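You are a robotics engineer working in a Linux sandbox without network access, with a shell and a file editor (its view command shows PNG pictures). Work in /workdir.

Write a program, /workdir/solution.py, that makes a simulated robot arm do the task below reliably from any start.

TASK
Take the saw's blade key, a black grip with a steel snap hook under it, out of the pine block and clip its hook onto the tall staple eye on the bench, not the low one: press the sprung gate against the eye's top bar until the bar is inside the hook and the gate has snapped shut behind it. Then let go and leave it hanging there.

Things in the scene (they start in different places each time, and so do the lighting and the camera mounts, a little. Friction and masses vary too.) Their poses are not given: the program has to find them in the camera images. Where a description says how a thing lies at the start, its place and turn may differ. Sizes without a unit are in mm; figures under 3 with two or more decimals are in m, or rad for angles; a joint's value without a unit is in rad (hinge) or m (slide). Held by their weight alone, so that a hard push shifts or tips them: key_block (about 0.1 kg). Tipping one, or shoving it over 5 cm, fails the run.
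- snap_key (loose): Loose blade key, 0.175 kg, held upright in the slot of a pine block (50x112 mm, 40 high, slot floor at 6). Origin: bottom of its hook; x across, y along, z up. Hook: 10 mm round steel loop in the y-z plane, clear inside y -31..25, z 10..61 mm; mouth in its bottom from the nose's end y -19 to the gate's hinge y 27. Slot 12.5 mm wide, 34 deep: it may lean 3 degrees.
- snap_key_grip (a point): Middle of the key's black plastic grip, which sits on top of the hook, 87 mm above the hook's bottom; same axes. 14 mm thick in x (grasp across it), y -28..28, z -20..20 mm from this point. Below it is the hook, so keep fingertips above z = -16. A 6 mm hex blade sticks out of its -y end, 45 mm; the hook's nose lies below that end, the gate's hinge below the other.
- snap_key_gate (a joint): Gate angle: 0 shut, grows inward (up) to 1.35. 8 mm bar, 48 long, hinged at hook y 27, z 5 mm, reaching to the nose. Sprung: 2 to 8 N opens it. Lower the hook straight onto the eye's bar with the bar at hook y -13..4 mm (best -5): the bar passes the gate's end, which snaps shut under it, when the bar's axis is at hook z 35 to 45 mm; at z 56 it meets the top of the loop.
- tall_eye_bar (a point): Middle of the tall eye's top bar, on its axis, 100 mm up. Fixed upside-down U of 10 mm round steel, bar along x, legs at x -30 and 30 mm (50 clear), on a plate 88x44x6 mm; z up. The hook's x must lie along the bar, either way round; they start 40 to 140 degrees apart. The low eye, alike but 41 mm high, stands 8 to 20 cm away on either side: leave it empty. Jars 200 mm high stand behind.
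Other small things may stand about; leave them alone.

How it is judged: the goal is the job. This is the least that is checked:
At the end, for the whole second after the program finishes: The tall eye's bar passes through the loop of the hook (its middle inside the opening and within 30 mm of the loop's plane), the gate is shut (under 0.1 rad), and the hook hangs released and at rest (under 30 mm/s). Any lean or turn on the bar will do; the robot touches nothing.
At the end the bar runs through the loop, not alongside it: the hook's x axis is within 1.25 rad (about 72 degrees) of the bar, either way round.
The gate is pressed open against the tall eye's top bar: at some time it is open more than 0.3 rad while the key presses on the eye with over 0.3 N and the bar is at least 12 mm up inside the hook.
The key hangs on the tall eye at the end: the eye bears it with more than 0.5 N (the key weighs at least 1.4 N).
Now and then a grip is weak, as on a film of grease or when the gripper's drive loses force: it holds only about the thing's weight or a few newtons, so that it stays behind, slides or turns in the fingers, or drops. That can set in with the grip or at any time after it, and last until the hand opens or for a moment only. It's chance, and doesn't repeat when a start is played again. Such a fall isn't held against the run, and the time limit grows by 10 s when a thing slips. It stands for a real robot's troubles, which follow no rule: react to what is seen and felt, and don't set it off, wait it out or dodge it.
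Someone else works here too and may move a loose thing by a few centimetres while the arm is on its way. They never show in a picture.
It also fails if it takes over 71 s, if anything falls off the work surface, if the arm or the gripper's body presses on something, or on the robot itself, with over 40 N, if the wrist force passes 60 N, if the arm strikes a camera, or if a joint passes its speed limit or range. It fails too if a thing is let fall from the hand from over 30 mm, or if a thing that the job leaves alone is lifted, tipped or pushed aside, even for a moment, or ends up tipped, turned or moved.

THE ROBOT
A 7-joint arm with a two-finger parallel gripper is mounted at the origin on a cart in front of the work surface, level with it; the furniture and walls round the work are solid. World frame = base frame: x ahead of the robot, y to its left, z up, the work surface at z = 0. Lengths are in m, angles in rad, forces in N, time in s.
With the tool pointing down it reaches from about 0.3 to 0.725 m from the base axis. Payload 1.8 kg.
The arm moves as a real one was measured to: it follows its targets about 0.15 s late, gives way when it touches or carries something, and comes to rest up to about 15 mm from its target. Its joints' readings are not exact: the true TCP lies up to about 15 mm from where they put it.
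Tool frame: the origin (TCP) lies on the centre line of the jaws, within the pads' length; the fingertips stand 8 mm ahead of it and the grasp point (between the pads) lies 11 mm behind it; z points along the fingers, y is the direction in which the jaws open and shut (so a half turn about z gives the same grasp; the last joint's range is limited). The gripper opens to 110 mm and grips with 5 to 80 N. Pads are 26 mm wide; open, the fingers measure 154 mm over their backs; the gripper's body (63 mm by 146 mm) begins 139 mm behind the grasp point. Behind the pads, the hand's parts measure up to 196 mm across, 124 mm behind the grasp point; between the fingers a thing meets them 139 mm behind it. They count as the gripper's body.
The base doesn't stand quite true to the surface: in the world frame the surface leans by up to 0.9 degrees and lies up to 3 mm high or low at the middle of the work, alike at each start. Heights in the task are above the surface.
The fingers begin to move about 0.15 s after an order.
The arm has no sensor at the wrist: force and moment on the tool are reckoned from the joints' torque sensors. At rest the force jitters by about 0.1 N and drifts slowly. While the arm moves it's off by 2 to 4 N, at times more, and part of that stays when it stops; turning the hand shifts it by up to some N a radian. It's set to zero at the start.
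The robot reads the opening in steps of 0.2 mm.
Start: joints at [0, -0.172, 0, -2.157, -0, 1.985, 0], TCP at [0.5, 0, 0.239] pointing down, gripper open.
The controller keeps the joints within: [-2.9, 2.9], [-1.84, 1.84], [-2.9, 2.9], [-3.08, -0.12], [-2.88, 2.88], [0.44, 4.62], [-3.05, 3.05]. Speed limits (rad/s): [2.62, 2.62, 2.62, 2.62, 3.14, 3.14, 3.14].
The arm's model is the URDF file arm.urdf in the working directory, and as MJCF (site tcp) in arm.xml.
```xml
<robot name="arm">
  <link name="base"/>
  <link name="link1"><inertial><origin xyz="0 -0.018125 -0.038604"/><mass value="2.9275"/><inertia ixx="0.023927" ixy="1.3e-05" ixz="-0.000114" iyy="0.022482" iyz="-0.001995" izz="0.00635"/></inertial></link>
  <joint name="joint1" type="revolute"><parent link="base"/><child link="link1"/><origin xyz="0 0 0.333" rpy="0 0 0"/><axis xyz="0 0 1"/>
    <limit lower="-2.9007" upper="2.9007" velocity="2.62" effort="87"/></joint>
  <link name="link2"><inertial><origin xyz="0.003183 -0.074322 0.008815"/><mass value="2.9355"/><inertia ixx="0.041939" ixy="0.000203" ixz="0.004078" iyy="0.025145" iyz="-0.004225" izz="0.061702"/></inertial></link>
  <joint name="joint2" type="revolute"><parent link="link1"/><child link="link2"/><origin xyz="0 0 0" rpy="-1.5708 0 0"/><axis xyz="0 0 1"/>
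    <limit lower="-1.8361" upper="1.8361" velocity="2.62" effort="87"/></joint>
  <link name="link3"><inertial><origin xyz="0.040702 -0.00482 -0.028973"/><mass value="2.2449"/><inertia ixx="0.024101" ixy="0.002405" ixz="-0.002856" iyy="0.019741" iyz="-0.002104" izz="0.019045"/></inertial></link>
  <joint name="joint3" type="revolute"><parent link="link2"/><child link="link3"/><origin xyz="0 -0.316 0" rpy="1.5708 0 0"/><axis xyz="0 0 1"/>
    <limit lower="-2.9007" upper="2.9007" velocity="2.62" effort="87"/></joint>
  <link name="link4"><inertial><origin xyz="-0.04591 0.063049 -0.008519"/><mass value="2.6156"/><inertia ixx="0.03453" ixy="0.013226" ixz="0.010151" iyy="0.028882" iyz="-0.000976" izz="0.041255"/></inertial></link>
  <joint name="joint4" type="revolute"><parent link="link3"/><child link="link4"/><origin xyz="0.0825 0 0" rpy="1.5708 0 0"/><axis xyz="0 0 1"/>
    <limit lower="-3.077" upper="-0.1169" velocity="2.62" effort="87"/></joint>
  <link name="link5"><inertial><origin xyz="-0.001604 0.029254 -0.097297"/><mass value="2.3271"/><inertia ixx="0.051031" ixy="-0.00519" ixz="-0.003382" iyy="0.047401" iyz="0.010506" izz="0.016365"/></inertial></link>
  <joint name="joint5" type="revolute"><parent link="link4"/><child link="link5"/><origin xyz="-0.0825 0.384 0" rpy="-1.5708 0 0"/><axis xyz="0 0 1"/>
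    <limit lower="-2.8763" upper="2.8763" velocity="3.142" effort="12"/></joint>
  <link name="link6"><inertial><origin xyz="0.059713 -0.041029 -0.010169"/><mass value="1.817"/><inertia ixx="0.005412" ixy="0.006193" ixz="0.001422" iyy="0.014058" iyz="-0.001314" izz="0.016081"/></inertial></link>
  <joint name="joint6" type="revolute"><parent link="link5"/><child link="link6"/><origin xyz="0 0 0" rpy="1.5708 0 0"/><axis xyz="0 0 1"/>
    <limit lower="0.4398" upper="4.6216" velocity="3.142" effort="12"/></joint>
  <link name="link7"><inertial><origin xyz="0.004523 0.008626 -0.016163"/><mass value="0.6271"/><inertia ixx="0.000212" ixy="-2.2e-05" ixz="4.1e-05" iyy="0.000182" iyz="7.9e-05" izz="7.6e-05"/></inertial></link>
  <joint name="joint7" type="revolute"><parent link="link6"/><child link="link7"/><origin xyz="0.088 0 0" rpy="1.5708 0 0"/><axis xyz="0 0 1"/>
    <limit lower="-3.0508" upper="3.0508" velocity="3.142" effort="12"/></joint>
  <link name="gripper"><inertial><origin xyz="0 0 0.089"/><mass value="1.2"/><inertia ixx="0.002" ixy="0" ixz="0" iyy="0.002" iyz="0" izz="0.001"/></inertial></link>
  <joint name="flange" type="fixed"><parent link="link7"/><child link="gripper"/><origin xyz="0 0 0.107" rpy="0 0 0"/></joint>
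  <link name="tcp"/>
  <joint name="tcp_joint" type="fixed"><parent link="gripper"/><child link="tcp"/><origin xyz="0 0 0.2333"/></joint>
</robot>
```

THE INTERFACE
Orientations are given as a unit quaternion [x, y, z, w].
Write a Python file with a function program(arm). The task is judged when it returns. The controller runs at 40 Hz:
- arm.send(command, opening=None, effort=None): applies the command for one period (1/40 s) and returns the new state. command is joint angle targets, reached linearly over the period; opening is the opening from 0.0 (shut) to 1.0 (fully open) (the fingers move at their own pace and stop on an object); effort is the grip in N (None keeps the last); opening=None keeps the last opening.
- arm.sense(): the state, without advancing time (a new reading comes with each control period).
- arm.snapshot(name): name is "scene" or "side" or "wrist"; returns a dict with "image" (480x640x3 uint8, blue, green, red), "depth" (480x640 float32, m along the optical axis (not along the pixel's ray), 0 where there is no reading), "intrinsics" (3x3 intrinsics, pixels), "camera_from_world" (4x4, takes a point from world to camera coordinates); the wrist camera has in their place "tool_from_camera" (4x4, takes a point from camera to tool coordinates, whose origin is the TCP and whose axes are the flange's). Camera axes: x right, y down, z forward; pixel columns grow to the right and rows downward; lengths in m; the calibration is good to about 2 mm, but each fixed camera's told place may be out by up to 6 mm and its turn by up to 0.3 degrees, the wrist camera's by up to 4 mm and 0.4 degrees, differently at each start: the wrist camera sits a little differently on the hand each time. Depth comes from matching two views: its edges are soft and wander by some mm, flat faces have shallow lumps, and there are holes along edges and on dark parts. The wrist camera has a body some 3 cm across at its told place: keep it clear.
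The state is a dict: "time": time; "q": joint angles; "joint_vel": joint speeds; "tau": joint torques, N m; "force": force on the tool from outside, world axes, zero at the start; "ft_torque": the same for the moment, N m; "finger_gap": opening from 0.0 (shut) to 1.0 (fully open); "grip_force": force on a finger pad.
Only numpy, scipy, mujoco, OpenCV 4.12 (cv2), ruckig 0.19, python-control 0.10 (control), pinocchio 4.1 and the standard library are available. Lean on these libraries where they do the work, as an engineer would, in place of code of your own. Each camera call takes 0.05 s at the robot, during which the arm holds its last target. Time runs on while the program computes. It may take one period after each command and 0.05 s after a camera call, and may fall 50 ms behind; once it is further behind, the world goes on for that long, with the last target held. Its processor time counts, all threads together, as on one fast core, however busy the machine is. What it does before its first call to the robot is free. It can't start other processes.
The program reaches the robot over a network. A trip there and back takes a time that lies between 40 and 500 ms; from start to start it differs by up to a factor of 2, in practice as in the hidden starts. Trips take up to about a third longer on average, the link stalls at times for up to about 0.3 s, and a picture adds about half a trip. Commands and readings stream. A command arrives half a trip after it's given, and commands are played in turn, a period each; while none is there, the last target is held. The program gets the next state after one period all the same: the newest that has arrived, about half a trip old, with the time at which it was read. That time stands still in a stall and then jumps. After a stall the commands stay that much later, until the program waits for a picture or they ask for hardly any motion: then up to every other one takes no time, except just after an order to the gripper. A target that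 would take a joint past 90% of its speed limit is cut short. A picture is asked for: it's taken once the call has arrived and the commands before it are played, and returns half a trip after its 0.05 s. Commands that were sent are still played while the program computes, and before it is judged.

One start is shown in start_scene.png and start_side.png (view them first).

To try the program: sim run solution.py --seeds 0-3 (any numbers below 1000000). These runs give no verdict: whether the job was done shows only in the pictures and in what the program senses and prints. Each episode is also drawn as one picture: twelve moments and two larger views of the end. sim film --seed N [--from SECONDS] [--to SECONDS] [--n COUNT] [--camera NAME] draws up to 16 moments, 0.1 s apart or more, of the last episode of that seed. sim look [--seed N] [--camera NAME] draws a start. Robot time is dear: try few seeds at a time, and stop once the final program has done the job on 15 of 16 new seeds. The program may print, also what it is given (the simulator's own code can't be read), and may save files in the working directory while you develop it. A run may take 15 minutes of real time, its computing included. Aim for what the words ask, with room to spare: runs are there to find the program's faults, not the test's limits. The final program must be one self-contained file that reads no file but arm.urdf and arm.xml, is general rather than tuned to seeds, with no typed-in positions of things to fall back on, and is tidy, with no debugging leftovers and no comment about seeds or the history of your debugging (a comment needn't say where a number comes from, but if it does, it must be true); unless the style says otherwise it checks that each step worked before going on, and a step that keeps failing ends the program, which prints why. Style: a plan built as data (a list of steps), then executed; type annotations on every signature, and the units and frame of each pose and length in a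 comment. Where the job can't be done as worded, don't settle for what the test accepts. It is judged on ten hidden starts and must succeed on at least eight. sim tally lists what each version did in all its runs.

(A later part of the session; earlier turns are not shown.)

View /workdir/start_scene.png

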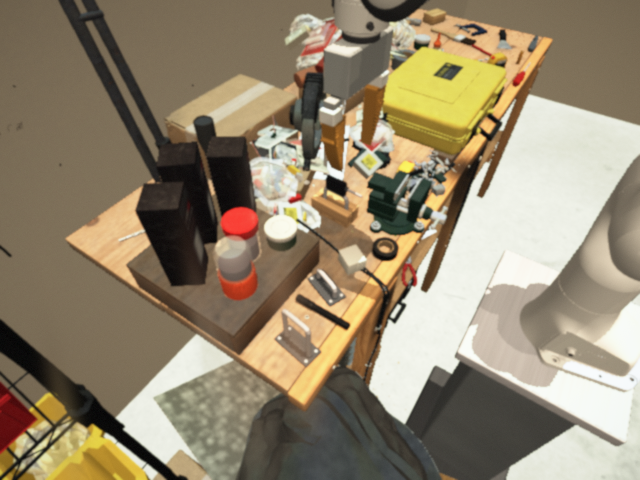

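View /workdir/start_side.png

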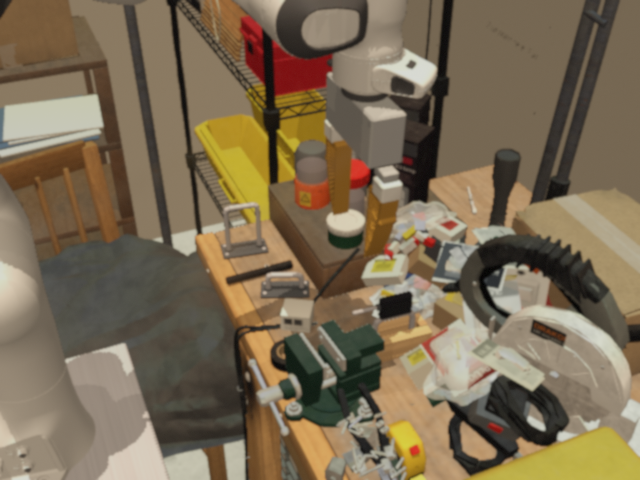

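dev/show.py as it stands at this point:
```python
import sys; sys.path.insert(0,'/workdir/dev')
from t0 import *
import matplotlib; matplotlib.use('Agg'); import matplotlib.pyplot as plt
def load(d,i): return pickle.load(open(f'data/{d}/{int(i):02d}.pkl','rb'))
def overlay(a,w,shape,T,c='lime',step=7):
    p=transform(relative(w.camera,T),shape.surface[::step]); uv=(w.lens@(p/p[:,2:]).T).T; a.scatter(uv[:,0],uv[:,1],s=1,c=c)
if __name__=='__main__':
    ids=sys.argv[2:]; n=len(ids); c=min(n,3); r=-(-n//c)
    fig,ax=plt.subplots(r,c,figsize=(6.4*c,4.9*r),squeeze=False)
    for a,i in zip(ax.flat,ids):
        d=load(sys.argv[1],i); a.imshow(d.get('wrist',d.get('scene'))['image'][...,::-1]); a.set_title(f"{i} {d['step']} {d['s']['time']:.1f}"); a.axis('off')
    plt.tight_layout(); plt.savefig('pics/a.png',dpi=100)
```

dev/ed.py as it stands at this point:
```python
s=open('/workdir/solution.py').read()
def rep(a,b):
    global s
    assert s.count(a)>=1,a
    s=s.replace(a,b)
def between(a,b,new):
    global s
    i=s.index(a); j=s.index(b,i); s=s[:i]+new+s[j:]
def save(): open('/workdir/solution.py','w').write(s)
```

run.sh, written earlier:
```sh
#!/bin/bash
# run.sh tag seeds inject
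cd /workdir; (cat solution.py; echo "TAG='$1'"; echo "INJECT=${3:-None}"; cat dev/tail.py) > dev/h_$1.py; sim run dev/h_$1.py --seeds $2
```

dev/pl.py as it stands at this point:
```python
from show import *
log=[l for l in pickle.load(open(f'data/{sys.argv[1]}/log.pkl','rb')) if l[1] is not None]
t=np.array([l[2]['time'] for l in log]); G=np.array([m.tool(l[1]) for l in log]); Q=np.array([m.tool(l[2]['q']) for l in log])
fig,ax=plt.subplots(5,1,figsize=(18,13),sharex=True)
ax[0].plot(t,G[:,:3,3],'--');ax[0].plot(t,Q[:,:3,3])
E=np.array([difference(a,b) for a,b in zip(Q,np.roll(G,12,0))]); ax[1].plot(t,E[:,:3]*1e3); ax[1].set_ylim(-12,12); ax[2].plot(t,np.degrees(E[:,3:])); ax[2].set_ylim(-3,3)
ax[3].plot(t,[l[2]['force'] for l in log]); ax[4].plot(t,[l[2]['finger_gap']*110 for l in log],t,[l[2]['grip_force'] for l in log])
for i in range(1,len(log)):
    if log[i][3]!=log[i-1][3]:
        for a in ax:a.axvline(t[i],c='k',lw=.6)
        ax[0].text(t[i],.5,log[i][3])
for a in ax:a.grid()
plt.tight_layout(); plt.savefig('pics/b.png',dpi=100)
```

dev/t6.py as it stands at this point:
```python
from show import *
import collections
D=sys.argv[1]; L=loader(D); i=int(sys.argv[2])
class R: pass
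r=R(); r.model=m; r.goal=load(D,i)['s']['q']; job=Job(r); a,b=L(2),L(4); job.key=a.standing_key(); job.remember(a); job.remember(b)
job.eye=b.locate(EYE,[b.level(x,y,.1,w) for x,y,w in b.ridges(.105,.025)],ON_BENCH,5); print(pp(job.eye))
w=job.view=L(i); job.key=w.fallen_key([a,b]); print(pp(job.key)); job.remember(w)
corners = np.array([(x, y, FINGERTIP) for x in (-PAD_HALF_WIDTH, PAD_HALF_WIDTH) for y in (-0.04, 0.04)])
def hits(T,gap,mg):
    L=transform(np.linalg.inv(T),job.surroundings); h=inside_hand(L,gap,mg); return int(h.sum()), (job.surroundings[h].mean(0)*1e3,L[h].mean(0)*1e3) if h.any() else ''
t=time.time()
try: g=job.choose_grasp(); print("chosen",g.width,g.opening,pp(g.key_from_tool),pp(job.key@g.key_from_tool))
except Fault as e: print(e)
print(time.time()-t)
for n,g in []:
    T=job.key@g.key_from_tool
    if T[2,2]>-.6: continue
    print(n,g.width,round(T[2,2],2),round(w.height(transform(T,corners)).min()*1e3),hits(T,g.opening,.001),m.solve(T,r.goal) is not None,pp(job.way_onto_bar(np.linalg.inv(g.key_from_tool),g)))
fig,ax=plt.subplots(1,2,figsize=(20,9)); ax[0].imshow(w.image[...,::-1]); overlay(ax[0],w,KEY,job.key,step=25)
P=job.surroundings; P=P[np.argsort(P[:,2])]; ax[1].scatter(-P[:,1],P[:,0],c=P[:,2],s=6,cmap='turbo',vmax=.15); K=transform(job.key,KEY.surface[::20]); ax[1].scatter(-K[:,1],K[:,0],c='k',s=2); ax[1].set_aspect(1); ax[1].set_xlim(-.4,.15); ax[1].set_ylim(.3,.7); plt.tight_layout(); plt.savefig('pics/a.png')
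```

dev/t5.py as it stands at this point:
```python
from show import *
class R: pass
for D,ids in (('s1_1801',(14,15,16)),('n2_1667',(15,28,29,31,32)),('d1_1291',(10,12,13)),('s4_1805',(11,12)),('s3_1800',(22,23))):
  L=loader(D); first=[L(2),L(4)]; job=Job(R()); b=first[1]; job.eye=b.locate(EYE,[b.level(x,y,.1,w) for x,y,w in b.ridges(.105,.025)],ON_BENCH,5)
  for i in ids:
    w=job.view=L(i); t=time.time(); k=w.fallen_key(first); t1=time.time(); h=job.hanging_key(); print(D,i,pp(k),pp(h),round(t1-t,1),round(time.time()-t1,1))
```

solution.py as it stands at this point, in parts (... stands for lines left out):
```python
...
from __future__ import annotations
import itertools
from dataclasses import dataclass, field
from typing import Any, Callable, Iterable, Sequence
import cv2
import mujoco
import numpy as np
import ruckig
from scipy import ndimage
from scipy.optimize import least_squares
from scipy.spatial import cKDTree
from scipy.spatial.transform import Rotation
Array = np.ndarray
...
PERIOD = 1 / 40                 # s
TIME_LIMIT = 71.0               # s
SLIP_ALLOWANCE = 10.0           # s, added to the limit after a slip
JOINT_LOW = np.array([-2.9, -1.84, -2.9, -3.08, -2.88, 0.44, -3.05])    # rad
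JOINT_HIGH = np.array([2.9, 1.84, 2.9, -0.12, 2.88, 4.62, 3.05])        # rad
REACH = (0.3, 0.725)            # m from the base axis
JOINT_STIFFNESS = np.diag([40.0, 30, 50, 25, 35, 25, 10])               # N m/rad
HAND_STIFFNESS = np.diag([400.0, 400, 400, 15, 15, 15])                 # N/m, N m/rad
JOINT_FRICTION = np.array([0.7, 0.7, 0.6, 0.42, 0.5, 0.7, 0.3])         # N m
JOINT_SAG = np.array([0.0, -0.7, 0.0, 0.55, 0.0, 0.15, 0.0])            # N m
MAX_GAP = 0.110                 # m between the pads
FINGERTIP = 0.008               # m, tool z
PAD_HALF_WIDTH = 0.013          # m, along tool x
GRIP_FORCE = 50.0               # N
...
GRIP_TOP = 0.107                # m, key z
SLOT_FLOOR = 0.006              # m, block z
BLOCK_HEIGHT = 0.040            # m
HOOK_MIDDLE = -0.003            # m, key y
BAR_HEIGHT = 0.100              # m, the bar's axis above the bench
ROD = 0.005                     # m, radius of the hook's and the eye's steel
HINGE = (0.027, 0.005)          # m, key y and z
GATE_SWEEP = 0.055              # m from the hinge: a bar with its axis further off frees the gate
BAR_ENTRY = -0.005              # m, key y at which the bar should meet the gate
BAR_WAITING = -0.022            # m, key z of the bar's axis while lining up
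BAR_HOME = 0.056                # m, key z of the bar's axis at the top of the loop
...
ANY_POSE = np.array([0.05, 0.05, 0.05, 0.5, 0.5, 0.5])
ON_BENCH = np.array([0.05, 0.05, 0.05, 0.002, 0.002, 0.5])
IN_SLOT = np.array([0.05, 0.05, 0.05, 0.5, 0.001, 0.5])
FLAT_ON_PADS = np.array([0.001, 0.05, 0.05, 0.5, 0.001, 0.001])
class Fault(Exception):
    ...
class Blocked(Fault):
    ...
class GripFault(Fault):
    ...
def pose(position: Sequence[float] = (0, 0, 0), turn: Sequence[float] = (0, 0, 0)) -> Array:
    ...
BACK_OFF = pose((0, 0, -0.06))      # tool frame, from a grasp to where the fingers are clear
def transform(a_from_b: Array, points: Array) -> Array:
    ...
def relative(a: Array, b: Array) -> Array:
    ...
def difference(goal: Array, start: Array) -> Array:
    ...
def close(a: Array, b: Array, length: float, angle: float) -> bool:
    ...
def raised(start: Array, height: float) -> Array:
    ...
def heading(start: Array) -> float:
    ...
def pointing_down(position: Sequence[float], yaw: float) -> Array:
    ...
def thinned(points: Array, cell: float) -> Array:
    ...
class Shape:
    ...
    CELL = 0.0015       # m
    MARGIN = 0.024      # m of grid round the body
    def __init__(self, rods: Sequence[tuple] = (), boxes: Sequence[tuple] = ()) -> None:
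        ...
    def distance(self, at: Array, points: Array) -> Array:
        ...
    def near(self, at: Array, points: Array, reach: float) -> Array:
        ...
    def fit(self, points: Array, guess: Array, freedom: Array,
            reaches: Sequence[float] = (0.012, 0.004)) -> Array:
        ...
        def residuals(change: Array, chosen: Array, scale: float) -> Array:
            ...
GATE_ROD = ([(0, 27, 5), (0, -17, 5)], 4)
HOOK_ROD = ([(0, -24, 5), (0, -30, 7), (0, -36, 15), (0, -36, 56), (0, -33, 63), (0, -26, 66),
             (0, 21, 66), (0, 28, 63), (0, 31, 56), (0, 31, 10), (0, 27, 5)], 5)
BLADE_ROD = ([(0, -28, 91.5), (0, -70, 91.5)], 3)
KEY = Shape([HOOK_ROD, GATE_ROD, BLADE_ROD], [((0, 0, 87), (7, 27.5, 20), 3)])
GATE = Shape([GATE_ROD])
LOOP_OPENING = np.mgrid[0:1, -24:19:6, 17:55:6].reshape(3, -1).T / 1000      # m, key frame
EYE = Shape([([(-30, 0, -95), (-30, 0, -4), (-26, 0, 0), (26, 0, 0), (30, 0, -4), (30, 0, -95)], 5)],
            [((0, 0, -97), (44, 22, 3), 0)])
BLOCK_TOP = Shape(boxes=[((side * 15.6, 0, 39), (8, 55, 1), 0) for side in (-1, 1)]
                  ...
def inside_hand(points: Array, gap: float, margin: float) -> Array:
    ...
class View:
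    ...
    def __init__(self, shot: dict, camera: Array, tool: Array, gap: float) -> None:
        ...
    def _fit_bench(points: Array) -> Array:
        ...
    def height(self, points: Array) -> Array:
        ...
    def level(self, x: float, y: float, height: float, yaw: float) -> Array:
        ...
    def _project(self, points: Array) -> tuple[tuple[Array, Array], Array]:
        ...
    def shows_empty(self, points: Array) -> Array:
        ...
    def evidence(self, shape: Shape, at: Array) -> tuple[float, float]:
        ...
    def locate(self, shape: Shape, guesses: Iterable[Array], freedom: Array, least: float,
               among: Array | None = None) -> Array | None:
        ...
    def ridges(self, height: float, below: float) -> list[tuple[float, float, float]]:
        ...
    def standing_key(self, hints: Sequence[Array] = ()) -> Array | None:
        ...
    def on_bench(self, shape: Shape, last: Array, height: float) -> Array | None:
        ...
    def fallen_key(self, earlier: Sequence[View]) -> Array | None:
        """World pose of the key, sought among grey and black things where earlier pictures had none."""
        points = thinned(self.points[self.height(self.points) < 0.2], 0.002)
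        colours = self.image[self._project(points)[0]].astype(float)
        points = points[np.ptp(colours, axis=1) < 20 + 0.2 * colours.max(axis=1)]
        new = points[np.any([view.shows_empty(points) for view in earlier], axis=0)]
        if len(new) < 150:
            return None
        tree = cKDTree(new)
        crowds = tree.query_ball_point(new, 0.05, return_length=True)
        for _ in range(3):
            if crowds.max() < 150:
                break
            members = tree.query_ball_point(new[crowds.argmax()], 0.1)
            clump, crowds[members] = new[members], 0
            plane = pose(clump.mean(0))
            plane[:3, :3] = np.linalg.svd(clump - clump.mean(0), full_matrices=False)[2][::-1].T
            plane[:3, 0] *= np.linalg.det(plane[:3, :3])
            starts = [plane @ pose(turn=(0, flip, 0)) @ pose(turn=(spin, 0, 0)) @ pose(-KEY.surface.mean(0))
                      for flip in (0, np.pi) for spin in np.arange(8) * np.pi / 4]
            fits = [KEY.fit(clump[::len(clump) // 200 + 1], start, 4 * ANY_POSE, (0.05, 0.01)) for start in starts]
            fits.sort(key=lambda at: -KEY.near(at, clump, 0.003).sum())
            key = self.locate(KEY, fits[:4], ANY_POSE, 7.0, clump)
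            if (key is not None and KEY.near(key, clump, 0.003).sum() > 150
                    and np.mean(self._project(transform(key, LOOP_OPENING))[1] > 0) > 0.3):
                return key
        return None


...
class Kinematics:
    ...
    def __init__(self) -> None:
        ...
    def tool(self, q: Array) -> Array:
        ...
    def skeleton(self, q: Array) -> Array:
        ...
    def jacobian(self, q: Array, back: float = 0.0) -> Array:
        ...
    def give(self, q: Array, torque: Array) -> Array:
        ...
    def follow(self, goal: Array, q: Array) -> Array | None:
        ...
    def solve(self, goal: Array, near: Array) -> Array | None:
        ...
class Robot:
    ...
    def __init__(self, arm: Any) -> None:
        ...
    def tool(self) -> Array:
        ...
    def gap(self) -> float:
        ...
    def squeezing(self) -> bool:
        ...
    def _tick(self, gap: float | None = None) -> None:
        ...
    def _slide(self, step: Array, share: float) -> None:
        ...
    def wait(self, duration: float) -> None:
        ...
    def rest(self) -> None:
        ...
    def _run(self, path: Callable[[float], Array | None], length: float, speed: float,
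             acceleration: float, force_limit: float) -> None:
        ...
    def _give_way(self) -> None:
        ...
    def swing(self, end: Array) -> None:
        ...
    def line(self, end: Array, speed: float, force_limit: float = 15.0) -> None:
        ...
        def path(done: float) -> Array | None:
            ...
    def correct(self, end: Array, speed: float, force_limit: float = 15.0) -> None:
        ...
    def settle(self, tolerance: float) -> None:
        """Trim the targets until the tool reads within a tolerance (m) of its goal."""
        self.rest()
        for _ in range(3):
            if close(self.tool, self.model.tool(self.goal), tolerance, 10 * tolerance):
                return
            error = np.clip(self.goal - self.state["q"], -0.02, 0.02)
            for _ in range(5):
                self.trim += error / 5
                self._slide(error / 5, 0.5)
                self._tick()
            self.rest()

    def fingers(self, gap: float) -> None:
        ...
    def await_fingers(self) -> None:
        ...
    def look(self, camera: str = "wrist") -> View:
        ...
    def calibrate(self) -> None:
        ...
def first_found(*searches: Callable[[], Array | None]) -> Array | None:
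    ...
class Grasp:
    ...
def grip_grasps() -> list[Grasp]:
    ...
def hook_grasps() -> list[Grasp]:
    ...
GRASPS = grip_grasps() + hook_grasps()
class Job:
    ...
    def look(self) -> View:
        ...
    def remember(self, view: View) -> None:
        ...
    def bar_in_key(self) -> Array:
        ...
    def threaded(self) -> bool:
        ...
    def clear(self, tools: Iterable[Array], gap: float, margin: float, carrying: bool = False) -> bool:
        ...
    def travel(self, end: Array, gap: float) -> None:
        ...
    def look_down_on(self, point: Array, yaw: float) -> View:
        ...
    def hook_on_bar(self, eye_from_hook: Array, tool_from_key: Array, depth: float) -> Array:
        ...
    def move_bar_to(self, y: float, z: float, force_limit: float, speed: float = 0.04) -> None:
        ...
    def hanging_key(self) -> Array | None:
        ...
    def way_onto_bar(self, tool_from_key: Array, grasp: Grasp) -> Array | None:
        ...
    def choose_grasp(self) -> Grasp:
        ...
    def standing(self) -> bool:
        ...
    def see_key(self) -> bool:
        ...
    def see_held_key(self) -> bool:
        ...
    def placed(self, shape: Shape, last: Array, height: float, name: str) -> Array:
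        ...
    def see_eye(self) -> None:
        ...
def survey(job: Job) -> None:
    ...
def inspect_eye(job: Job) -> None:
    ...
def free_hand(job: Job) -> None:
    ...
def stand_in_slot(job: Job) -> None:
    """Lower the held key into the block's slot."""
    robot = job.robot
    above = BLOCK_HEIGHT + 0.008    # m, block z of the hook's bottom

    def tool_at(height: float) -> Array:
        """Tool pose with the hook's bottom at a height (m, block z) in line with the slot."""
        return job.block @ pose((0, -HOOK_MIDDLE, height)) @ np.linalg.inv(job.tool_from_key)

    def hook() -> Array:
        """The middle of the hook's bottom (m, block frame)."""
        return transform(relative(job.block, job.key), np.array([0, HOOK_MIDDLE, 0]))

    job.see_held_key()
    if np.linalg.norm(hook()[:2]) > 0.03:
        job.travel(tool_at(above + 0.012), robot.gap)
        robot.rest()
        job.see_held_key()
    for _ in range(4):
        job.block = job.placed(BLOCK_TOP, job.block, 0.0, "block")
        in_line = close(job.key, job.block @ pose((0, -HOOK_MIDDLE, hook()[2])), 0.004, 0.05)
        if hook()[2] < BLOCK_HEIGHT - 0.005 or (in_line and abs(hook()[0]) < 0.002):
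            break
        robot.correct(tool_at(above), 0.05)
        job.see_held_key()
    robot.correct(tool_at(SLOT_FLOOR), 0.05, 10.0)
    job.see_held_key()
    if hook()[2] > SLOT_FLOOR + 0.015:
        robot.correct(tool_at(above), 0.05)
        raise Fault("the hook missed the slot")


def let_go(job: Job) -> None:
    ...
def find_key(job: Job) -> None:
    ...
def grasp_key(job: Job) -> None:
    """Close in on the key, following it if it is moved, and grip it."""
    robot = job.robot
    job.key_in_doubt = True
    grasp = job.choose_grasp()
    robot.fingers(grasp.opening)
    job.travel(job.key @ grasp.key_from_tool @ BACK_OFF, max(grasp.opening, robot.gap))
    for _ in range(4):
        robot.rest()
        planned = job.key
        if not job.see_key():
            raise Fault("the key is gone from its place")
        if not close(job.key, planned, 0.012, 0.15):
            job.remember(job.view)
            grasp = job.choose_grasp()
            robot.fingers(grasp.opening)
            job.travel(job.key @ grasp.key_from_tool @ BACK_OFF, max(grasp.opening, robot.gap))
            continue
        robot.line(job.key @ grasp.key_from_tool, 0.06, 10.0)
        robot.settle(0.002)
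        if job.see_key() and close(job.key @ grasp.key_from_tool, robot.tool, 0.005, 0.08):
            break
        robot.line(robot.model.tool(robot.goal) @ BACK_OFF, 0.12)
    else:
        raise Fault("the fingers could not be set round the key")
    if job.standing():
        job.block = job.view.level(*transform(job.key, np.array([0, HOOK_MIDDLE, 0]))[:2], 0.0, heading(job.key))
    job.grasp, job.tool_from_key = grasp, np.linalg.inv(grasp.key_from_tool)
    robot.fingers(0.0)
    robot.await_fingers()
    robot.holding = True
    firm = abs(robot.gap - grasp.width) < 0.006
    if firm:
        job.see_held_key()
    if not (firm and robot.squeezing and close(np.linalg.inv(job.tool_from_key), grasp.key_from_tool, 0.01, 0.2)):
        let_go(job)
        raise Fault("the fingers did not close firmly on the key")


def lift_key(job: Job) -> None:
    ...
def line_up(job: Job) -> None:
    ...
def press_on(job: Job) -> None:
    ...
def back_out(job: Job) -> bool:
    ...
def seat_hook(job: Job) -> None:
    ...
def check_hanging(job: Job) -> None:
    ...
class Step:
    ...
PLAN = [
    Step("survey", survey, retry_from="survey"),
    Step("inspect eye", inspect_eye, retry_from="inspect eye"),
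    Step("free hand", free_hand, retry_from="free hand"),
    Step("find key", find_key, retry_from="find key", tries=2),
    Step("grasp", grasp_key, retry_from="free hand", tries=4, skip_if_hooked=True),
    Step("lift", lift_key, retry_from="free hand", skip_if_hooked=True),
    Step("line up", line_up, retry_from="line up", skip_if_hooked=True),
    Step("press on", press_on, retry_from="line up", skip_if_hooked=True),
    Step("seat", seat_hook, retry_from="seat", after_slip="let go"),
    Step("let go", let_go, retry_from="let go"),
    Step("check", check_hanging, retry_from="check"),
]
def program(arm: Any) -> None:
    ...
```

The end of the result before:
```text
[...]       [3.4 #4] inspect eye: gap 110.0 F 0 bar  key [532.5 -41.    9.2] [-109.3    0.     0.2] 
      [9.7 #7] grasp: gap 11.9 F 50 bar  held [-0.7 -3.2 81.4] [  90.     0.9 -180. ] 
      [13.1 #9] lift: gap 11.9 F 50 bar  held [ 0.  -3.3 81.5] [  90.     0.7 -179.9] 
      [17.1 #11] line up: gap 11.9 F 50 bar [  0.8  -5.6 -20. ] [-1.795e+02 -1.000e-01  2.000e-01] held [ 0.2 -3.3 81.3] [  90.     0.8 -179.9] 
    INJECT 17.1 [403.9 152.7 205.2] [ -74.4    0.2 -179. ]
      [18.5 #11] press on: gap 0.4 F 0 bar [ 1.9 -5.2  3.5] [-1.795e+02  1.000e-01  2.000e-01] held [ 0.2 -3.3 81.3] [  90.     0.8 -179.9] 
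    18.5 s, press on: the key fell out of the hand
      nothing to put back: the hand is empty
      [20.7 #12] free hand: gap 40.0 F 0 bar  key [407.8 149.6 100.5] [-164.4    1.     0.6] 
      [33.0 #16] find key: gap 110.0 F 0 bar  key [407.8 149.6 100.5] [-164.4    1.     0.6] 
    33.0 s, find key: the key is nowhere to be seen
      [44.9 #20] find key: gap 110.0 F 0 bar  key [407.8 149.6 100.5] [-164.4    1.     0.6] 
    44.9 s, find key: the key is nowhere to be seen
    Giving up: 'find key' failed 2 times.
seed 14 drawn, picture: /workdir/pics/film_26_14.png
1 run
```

```bash
cd /workdir; python - <<'E'
import cv2,pickle,numpy as np
L=[('s5_2173',11),('s6_2166',11),('s6_2166',12),('s6_2166',14),('s7_2169',14),('s7_2169',16)]
I=[pickle.load(open(f'data/{d}/{i:02d}.pkl','rb'))['wrist']['image'] for d,i in L]
cv2.imwrite('pics/a.png',np.vstack([np.hstack(I[i:i+3]) for i in(0,3)]))
E
```

View /workdir/pics/a.png

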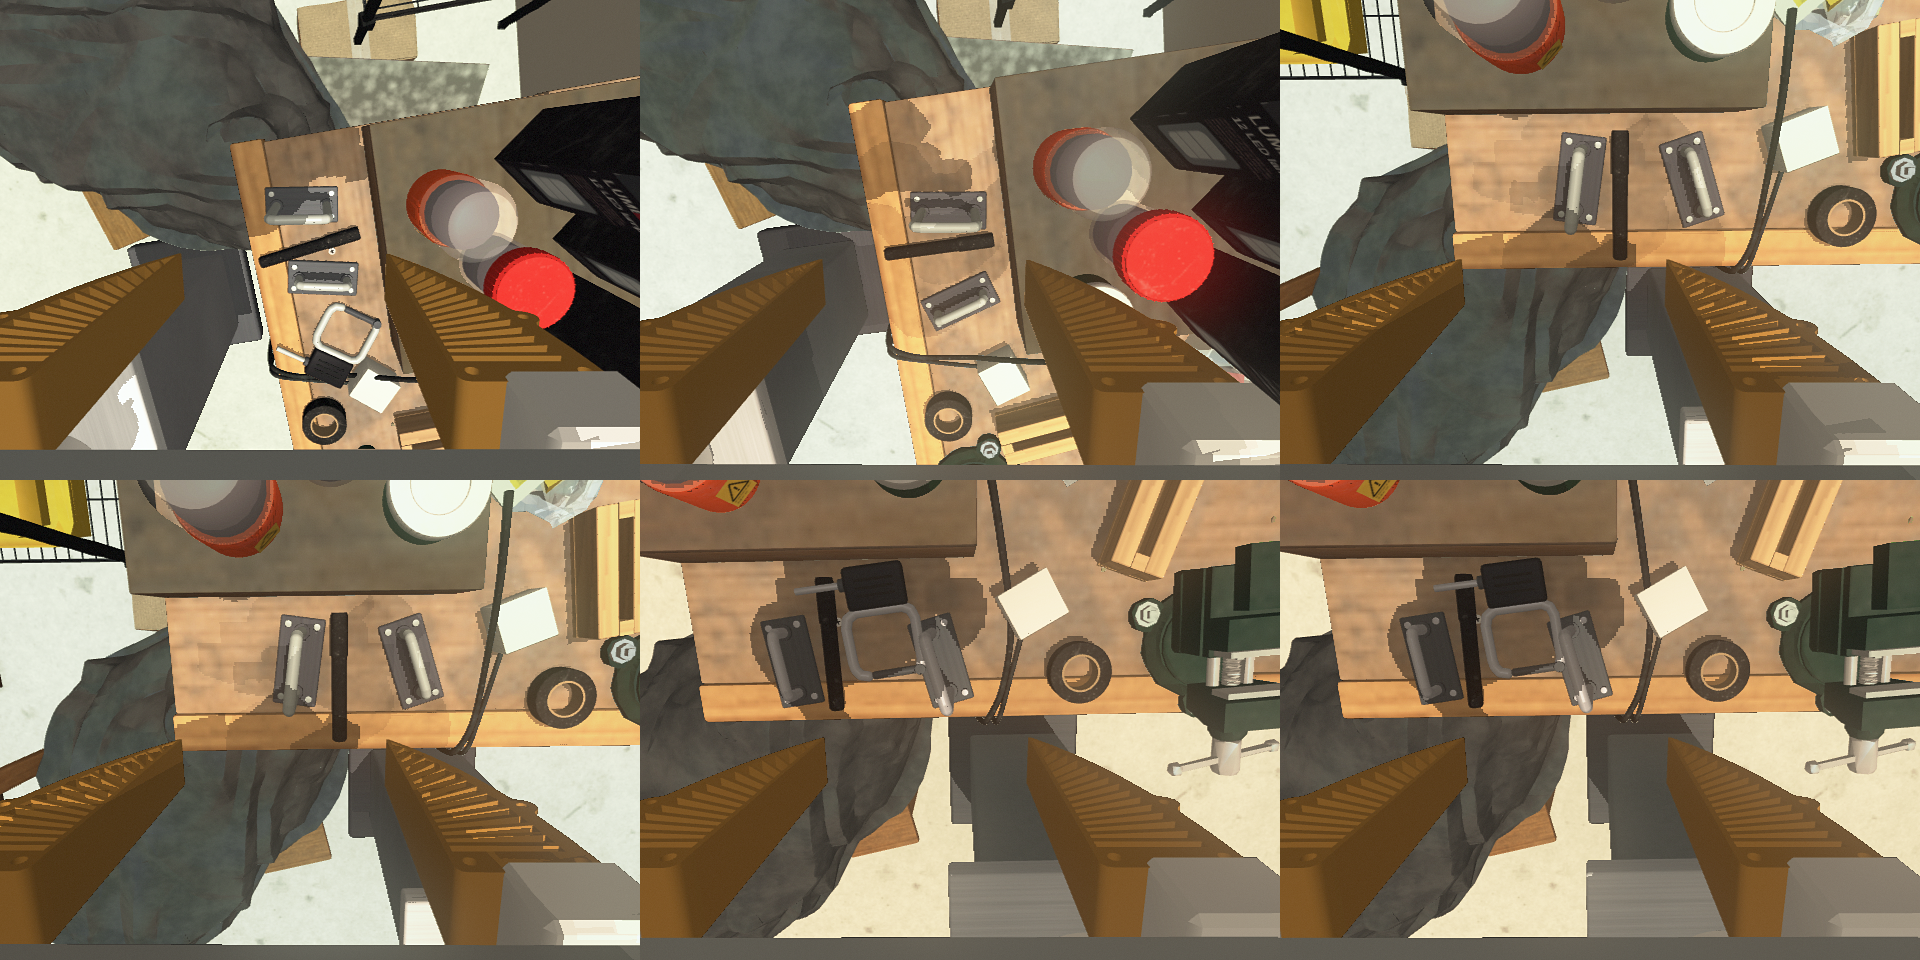

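```bash
cd /workdir; cat > dev/t7.py <<'E'
from show import *
fig,ax=plt.subplots(2,2,figsize=(18,14))
for a,(D,i) in zip(ax,(('s7_2169',14),('s1_1801',14))):
    L=loader(D); first=[L(2),L(4)]; w=L(i)
    p=thinned(w.points[w.height(w.points)<.2],.002); c=w.image[w._project(p)[0]].astype(float); g=np.ptp(c,axis=1)<20+.2*c.max(axis=1); n=np.any([v.shows_empty(p) for v in first],axis=0)
    px=w._project(p)[0]; a[0].imshow(w.image[...,::-1]); a[0].scatter(px[1][n&g],px[0][n&g],s=1,c='lime'); a[0].scatter(px[1][n&~g],px[0][n&~g],s=1,c='r')
    a[1].scatter(-p[n&g,1],p[n&g,0],c=p[n&g,2],s=2,cmap='turbo'); a[1].set_aspect(1); print(w.bench*1e3,first[1].bench*1e3,(n&g).sum())
plt.tight_layout(); plt.savefig('pics/b.png',dpi=100)
E
python dev/t7.py; sed 's/^for n,g in \[\]:/for n,g in enumerate(hook_grasps()[128:]):/' dev/t6.py > dev/t6b.py; python dev/t6b.py s5_2173 11 | cut -c1-150 | awk 'NR<6 || NR%2==0' | head -50
```

View /workdir/pics/b.png

```text
import 1.8668572902679443
[16.4  1.2 -2.6] [16.7  0.8 -2.9] 8006
[11.8 -2.3  1.9] [15.1 -5.7 -0.2] 8820
import 1.251593828201294
[421.5 319.3 108.9] [-8.  -1.   0.3]
[473.7 171.5  14.7] [-83.7  88.4  41.3]
the key lies where the hand cannot take hold of it
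0.12567663192749023
2 0.076 -0.84 1 (167, (array([489. ,  94.2,  45.6]), array([  4.9, -60.5, -27.2]))) True [0. 0. 0.] [0. 0. 0.]
6 0.076 -0.84 0 (80, (array([496.8,  97.1,  54.9]), array([  4. , -65.3, -37.9]))) True [0. 0. 0.] [0. 0. 0.]
10 0.076 -0.84 1 (216, (array([484.9,  92. ,  41.8]), array([  3.8, -58.3, -21.7]))) True [0. 0. 0.] [0. 0. 0.]
14 0.076 -0.84 0 (66, (array([506.9, 104.3,  60.6]), array([ -0.7, -69.6, -41.9]))) True [0. 0. 0.] [0. 0. 0.]
18 0.076 -0.71 1 (238, (array([484.8,  89.9,  42.5]), array([  4.3, -59.5, -26.8]))) True [0. 0. 0.] [0. 0. 0.]
22 0.076 -0.71 0 (156, (array([489.8,  93.6,  47. ]), array([  5.4, -61.5, -34.4]))) True [0. 0. 0.] [0. 0. 0.]
26 0.076 -0.71 1 (306, (array([477. ,  80.7,  43.6]), array([  6.6, -58.3, -30.3]))) True [0. 0. 0.] [0. 0. 0.]
30 0.076 -0.71 0 (96, (array([496.4,  97.2,  53.2]), array([  3.2, -65. , -41.2]))) True [0. 0. 0.] [0. 0. 0.]
34 0.076 -0.95 1 (95, (array([496.1,  97.6,  53.8]), array([  4.6, -64.5, -33.6]))) True [8. 0. 0.] [ 0.  17.2  0. ]
38 0.076 -0.95 0 (77, (array([510.4, 105.9,  64.1]), array([ -1.6, -71.6, -42.5]))) True [8. 0. 0.] [ 0.  17.2  0. ]
42 0.076 -0.95 1 (167, (array([489.4,  95.5,  44.9]), array([  5.2, -60.1, -24.3]))) True [8. 0. 0.] [ 0.  17.2  0. ]
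46 0.076 -0.95 0 (99, (array([515.5, 112.8,  66.2]), array([ -0.9, -71.9, -45.2]))) True [8. 0. 0.] [ 0.  17.2  0. ]
66 0.076 -0.84 1 (158, (array([485.2,  96.5,  44.4]), array([  5.6, -56. , -26.4]))) True [0. 0. 0.] [0. 0. 0.]
70 0.076 -0.84 0 (78, (array([495.1,  97.4,  54.4]), array([  4.8, -63.8, -37.8]))) True [0. 0. 0.] [0. 0. 0.]
74 0.076 -0.84 1 (208, (array([481.2,  94.2,  41.4]), array([  4.2, -54. , -21.6]))) True [0. 0. 0.] [0. 0. 0.]
78 0.076 -0.84 0 (49, (array([504.4, 102. ,  61.9]), array([  1.4, -68.9, -44.8]))) True [0. 0. 0.] [0. 0. 0.]
82 0.076 -0.71 1 (238, (array([481.3,  92.3,  41.8]), array([  4.8, -55.2, -26.4]))) True [0. 0. 0.] [0. 0. 0.]
86 0.076 -0.71 0 (156, (array([487.2,  95.4,  46.4]), array([  5.8, -58.3, -34. ]))) True [0. 0. 0.] [0. 0. 0.]
90 0.076 -0.71 1 (302, (array([473.5,  82.9,  43.8]), array([  6.6, -54.3, -30.6]))) True [0. 0. 0.] [0. 0. 0.]
94 0.076 -0.71 0 (92, (array([494.2,  96.8,  53. ]), array([  4.6, -63.3, -42.2]))) True [0. 0. 0.] [0. 0. 0.]
98 0.076 -0.95 1 (87, (array([493.8,  98.4,  53.1]), array([  5.5, -62.1, -33.1]))) True [8. 0. 0.] [ 0.  17.2  0. ]
102 0.076 -0.95 0 (52, (array([507.3, 104.1,  64.5]), array([  1.4, -70.1, -43.9]))) True [8. 0. 0.] [ 0.  17.2  0. ]
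106 0.076 -0.95 1 (160, (array([486.3,  97.7,  44.3]), array([  5.4, -56.2, -23.7]))) True [8. 0. 0.] [ 0.  17.2  0. ]
110 0.076 -0.95 0 (57, (array([514.3, 111.3,  70.3]), array([ -0.4, -71.8, -49.6]))) True [8. 0. 0.] [ 0.  17.2  0. ]
```

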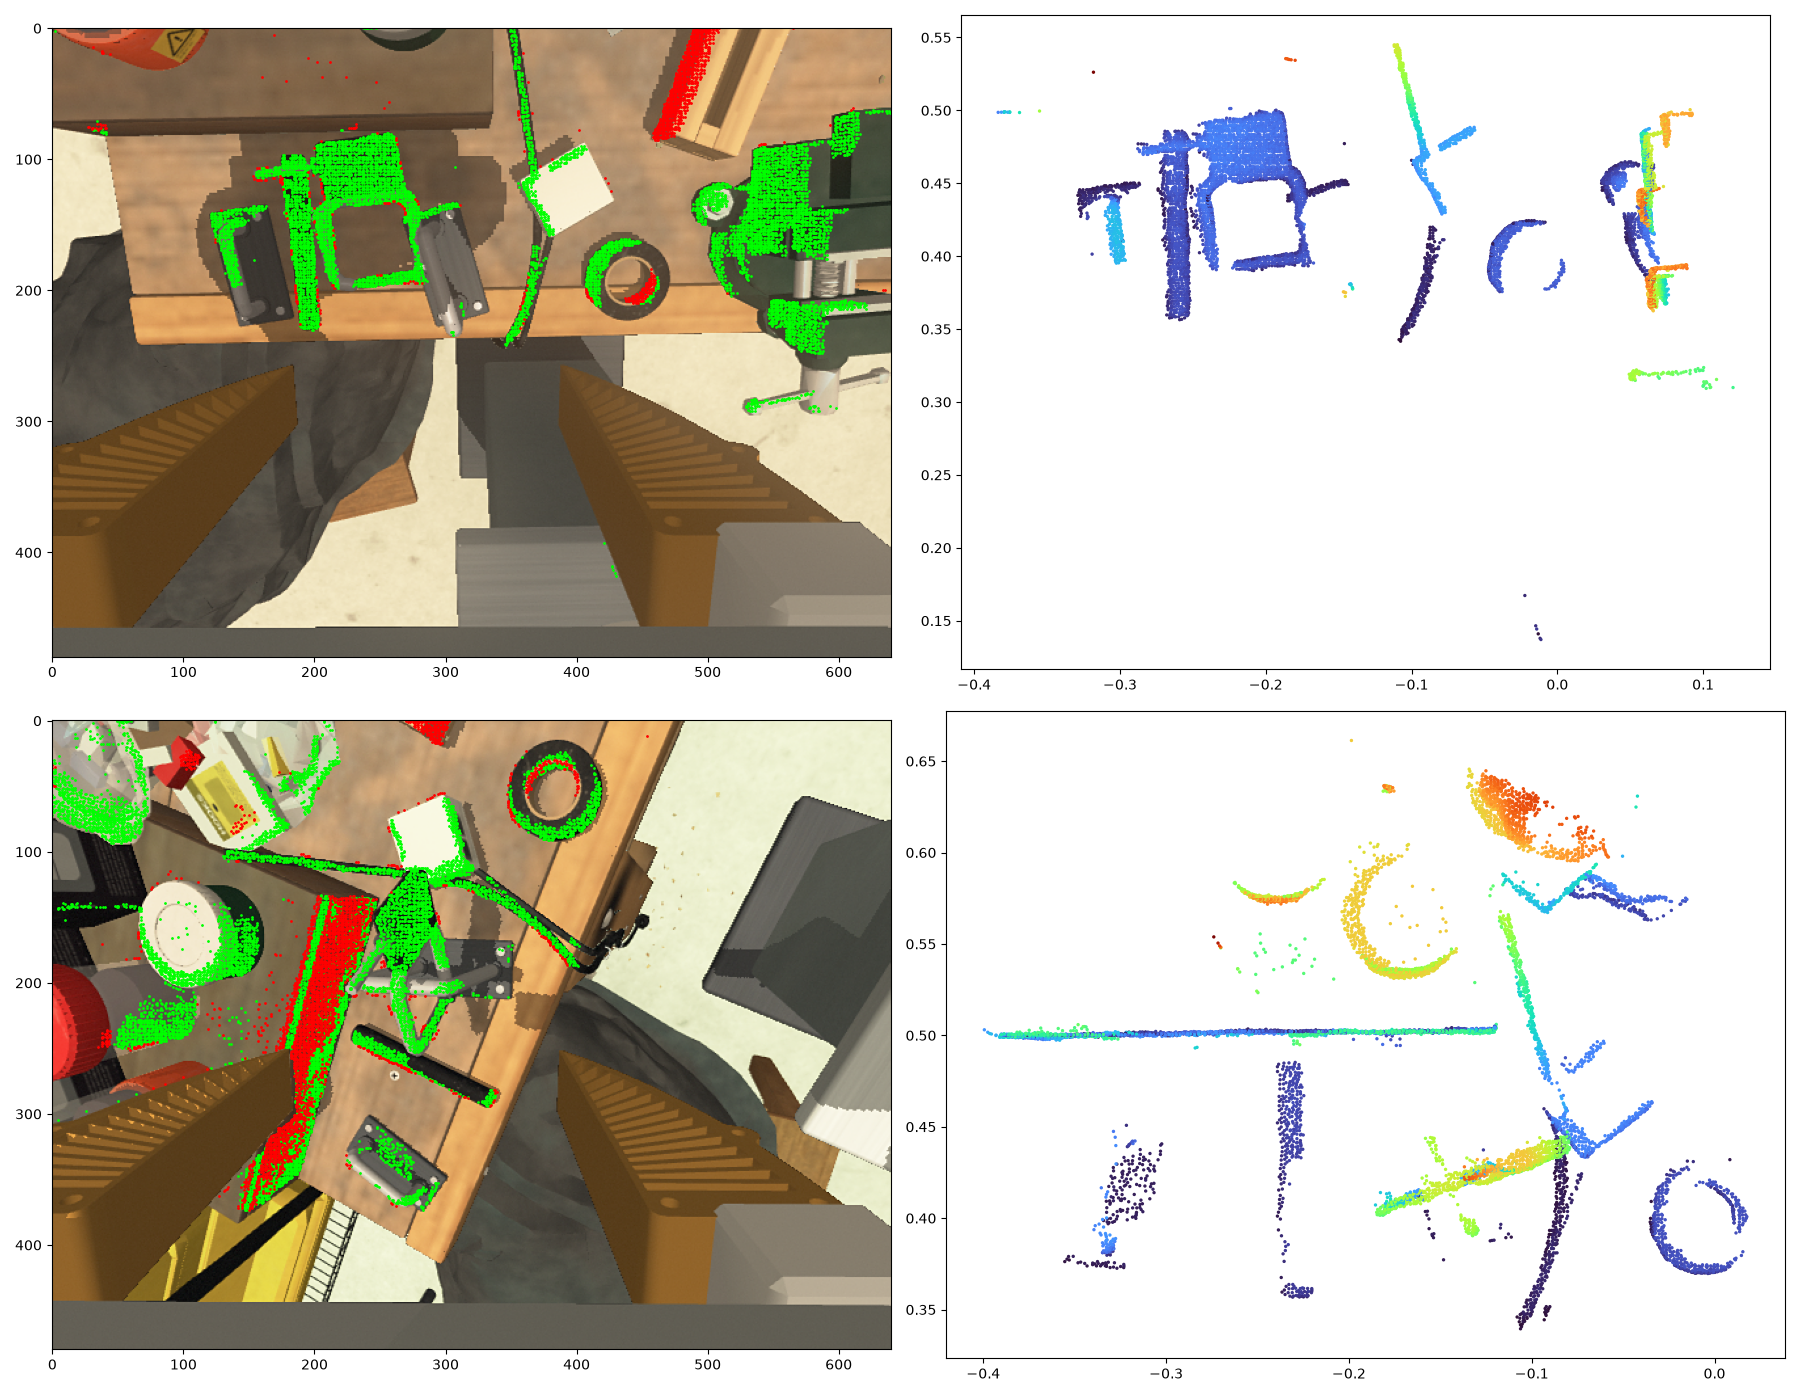

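```bash
cd /workdir/dev; python - <<'E'
from ed import *
rep('''        if len(new) < 150:
''','''        known = cKDTree(np.vstack([view.points[::3] for view in earlier]), balanced_tree=False)
        new = new[np.isinf(known.query(new, distance_upper_bound=0.008)[0])]
        if len(new) < 150:
''')
rep("        for _ in range(3):\n            if crowds.max() < 150:","        for _ in range(4):\n            if crowds.max() < 150:")
rep("new[crowds.argmax()], 0.1)","new[crowds.argmax()], 0.09)")
save()
E
cd ..; sed -i "s/('s3_1800',(22,23)))/('s7_2169',(13,14,15,16)),('s5_2173',(11,12)),('s6_2166',(11,12,13)),('s5_2011',(18,19,20)),('s6_2007',(11,12,13)))/" dev/t5.py; python dev/t5.py | cut -c1-120; python dev/t6.py s7_2169 14 | tail -2
cat > dev/lay.txt <<'E'
None
_lift=lift_key; _laid=[]
def _lay(job):
    _lift(job)
    if _laid: return
    _laid.append(1); r=job.robot
    K=job.view.level(LAYX,LAYY,0.004,LAYYAW)@pose(turn=(0,LAYLEAN,0))
    job.travel(raised(K,.1)@np.linalg.inv(job.tool_from_key),r.gap); r.line(K@np.linalg.inv(job.tool_from_key),.1); r.rest()
    r.fingers(.03); r.wait(.4); r.line(r.model.tool(r.goal)@BACK_OFF,.1); r.fingers(0.); r.await_fingers()
    raise GripFault('laid down by the harness')
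PLAN[5]=Step("lift", _lay, retry_from="free hand", skip_if_hooked=True)
E
(dev/run.sh l1 12 "$(cat dev/lay.txt)
LAYX,LAYY,LAYYAW,LAYLEAN=.42,.185,-1.57,.25" > dev/o1 &
dev/run.sh l2 14 "$(cat dev/lay.txt)
LAYX,LAYY,LAYYAW,LAYLEAN=.55,.03,-1.57,-.25" > dev/o2; wait); cat dev/o[12]
```

```text
import 2.5135269165039062
s1_1801 14 [409.6 176.9  58.1] [-160.4    0.8  -58.6] [409.5 176.7  57.6] [-160.4    0.6  -58.1] 0.6 0.5
s1_1801 15 [409.5 176.7  58.3] [-160.4    0.5  -58.7] [409.4 176.8  58.2] [-160.3    0.7  -58.7] 0.7 0.4
s1_1801 16 [409.4 177.1  58.3] [-160.5    0.5  -58.8] [409.3 177.2  58.3] [-160.5    0.5  -58.6] 0.3 0.3
n2_1667 15 None None 0.5 0.3
n2_1667 28 None None 0.3 0.2
n2_1667 29 None None 0.3 0.2
n2_1667 31 None [434.3 283.2  47.1] [-18.6  -0.8   0.3] 0.5 0.2
n2_1667 32 None None 0.3 0.2
d1_1291 10 [529.7 -72.4  50.6] [-102.3   59.6  -37.6] None 0.3 0.1
d1_1291 12 None None 0.0 0.2
d1_1291 13 None None 0.3 0.4
s4_1805 11 [529.1  69.7  13.9] [  1.5 -57.8 -16.6] None 0.4 0.3
s4_1805 12 [529.1  69.1  14.1] [  0.9 -58.1 -16.3] None 0.6 0.4
s7_2169 13 None None 0.6 0.3
s7_2169 14 None None 0.5 0.2
s7_2169 15 None None 0.3 0.1
s7_2169 16 None None 0.6 0.3
s5_2173 11 [474.2 171.   14.9] [-83.9  88.4  41.4] None 0.3 0.2
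s5_2173 12 [473.9 171.1  14.6] [-91.2  88.3  34.2] None 0.3 0.3
s6_2166 11 None None 0.0 0.3
s6_2166 12 None None 0.0 0.3
s6_2166 13 None None 0.0 0.2
s5_2011 18 [477.  183.5  26.7] [-42.3  62.4  68.9] None 0.5 0.3
s5_2011 19 [466.8 187.7  23. ] [-41.7  63.1  66.6] None 0.4 0.2
s5_2011 20 [467.1 187.6  23.2] [-41.3  62.9  66.8] None 0.3 0.2
s6_2007 11 [548.1  27.1   9.4] [-67.1 -48.9   1.7] None 0.3 0.3
s6_2007 12 [547.9  26.9   8.9] [-67.9 -49.    1.8] None 0.3 0.3
s6_2007 13 [547.   30.1   9.8] [-68.1 -49.    1.8] None 0.7 0.2
[403.  152.9 104.2] [16.5 -1.  -0.3]
None
seed 12: ran (64.4 s, 4.1 s of it while the program computed)
  peaks (forces smoothed over 0.04 s; joint_speed as a share of its limit): {'wrist_N': 19.85, 'joint_speed': 0.38}
  printed:
    /workdir/data/l1_2323
      [1.1 #3] survey: gap 110.0 F 0 bar  key [545.8 -18.3  12.1] [-86.   -0.3   0.2] lag 0.26
      [4.7 #5] inspect eye: gap 110.0 F 0 bar  key [545.8 -18.3  12.1] [-86.   -0.3   0.2] 
      [12.1 #8] grasp: gap 11.9 F 50 bar  held [ 0.3 -1.8 82.6] [ 90.    1.5 180. ] 
      [21.7 #10] lift: gap 0.4 F 0 bar  held [ 0.2 -1.9 82.6] [  90.     0.9 -179.9] 
    21.7 s, lift: laid down by the harness
      nothing to put back: the hand is empty
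      [23.8 #11] free hand: gap 40.0 F 0 bar  key [548.  -17.9  63.3] [-85.3  -0.6   1. ] 
      [24.8 #12] find key: gap 40.0 F 0 bar  key [418.  173.5  10.7] [-69.7  87.9  25.8] 
      [33.1 #14] grasp: gap 102.0 F 0 bar  key [411.2 176.1   7.9] [-66.6  88.   25.6] 
    33.1 s, grasp: the fingers did not close firmly on the key
      [34.4 #15] find key: gap 102.0 F 0 bar  key [400.8 174.5   6.5] [-77.1  87.6  15.2] 
      [43.9 #17] grasp: gap 102.0 F 0 bar  key [401.4 176.8   7.9] [-66.1  88.   25.9] 
    43.9 s, grasp: the fingers did not close firmly on the key
      [45.0 #18] find key: gap 102.0 F 0 bar  key [378.1 173.7   6.4] [-75.2  87.5  13.1] 
      [53.8 #20] grasp: gap 102.0 F 0 bar  key [377.8 176.1   7.8] [-63.5  88.   23.8] 
    53.8 s, grasp: the fingers did not close firmly on the key
      [54.7 #21] find key: gap 102.0 F 0 bar  key [366.3 173.7   6.7] [-69.6  87.7  18. ] 
      [62.8 #23] grasp: gap 102.0 F 0 bar  key [366.4 176.    7.8] [-67.1  88.2  19.6] 
    62.8 s, grasp: the fingers did not close firmly on the key
    Giving up: 'grasp' failed 4 times.
seed 12 drawn, picture: /workdir/pics/film_27_12.png
1 run
seed 14: ran (28.03 s, 4.18 s of it while the program computed)
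  peaks (forces smoothed over 0.04 s; joint_speed as a share of its limit): {'wrist_N': 6.11, 'joint_speed': 0.21}
  printed:
    /workdir/data/l2_2327
      [1.0 #3] survey: gap 110.0 F 0 bar  key [532.5 -41.    9.2] [-109.3    0.     0.2] lag 0.26
      [3.5 #4] inspect eye: gap 110.0 F 0 bar  key [532.5 -41.    9.2] [-109.3    0.     0.2] 
      [9.8 #7] grasp: gap 11.9 F 50 bar  held [-0.5 -3.1 81.4] [  90.     0.7 -180. ] 
      [18.2 #9] lift: gap 0.4 F 0 bar  held [ 0.2 -3.2 81.3] [  90.     0.5 -179.9] 
    18.2 s, lift: laid down by the harness
      nothing to put back: the hand is empty
      [20.3 #10] free hand: gap 40.0 F 0 bar  key [534.2 -40.9  59.9] [-108.    0.    1.] 
      [21.1 #11] find key: gap 40.0 F 0 bar  key [546.1  20.8   7.2] [89.7 59.7  1. ] 
    21.1 s, grasp: the key lies where the hand cannot take hold of it
      [22.7 #12] find key: gap 40.0 F 0 bar  key [547.4  21.1   7.2] [89.2 59.4 -1.6] 
    22.7 s, grasp: the key lies where the hand cannot take hold of it
      [24.0 #13] find key: gap 40.0 F 0 bar  key [546.4  20.9   7.3] [89.3 59.7  0.9] 
    24.0 s, grasp: the key lies where the hand cannot take hold of it
      [25.2 #14] find key: gap 40.0 F 0 bar  key [547.1  20.9   7.4] [89.1 59.5 -1.1] 
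    25.2 s, grasp: the key lies where the hand cannot take hold of it
    Giving up: 'grasp' failed 4 times.
seed 14 drawn, picture: /workdir/pics/film_28_14.png
1 run
Traceback (most recent call last):
ValueError: not enough values to unpack (expected 2, got 0)

During handling of the above exception, another exception occurred:

Traceback (most recent call last):
  File "/workdir/dev/t6.py", line 7, in <module>
    w=job.view=L(i); job.key=w.fallen_key([a,b]); print(pp(job.key)); job.remember(w)
                                                                      ~~~~~~~~~~~~^^^
  File "/workdir/solution.py", line 650, in remember
    self.surroundings = points[~KEY.near(self.key, points, 0.009)]
                                ~~~~~~~~^^^^^^^^^^^^^^^^^^^^^^^^^
  File "/workdir/solution.py", line 172, in near
    local = transform(np.linalg.inv(at), points)
                      ~~~~~~~~~~~~~^^^^
numpy.linalg.LinAlgError: 0-dimensional array given. Array must be at least two-dimensional
```

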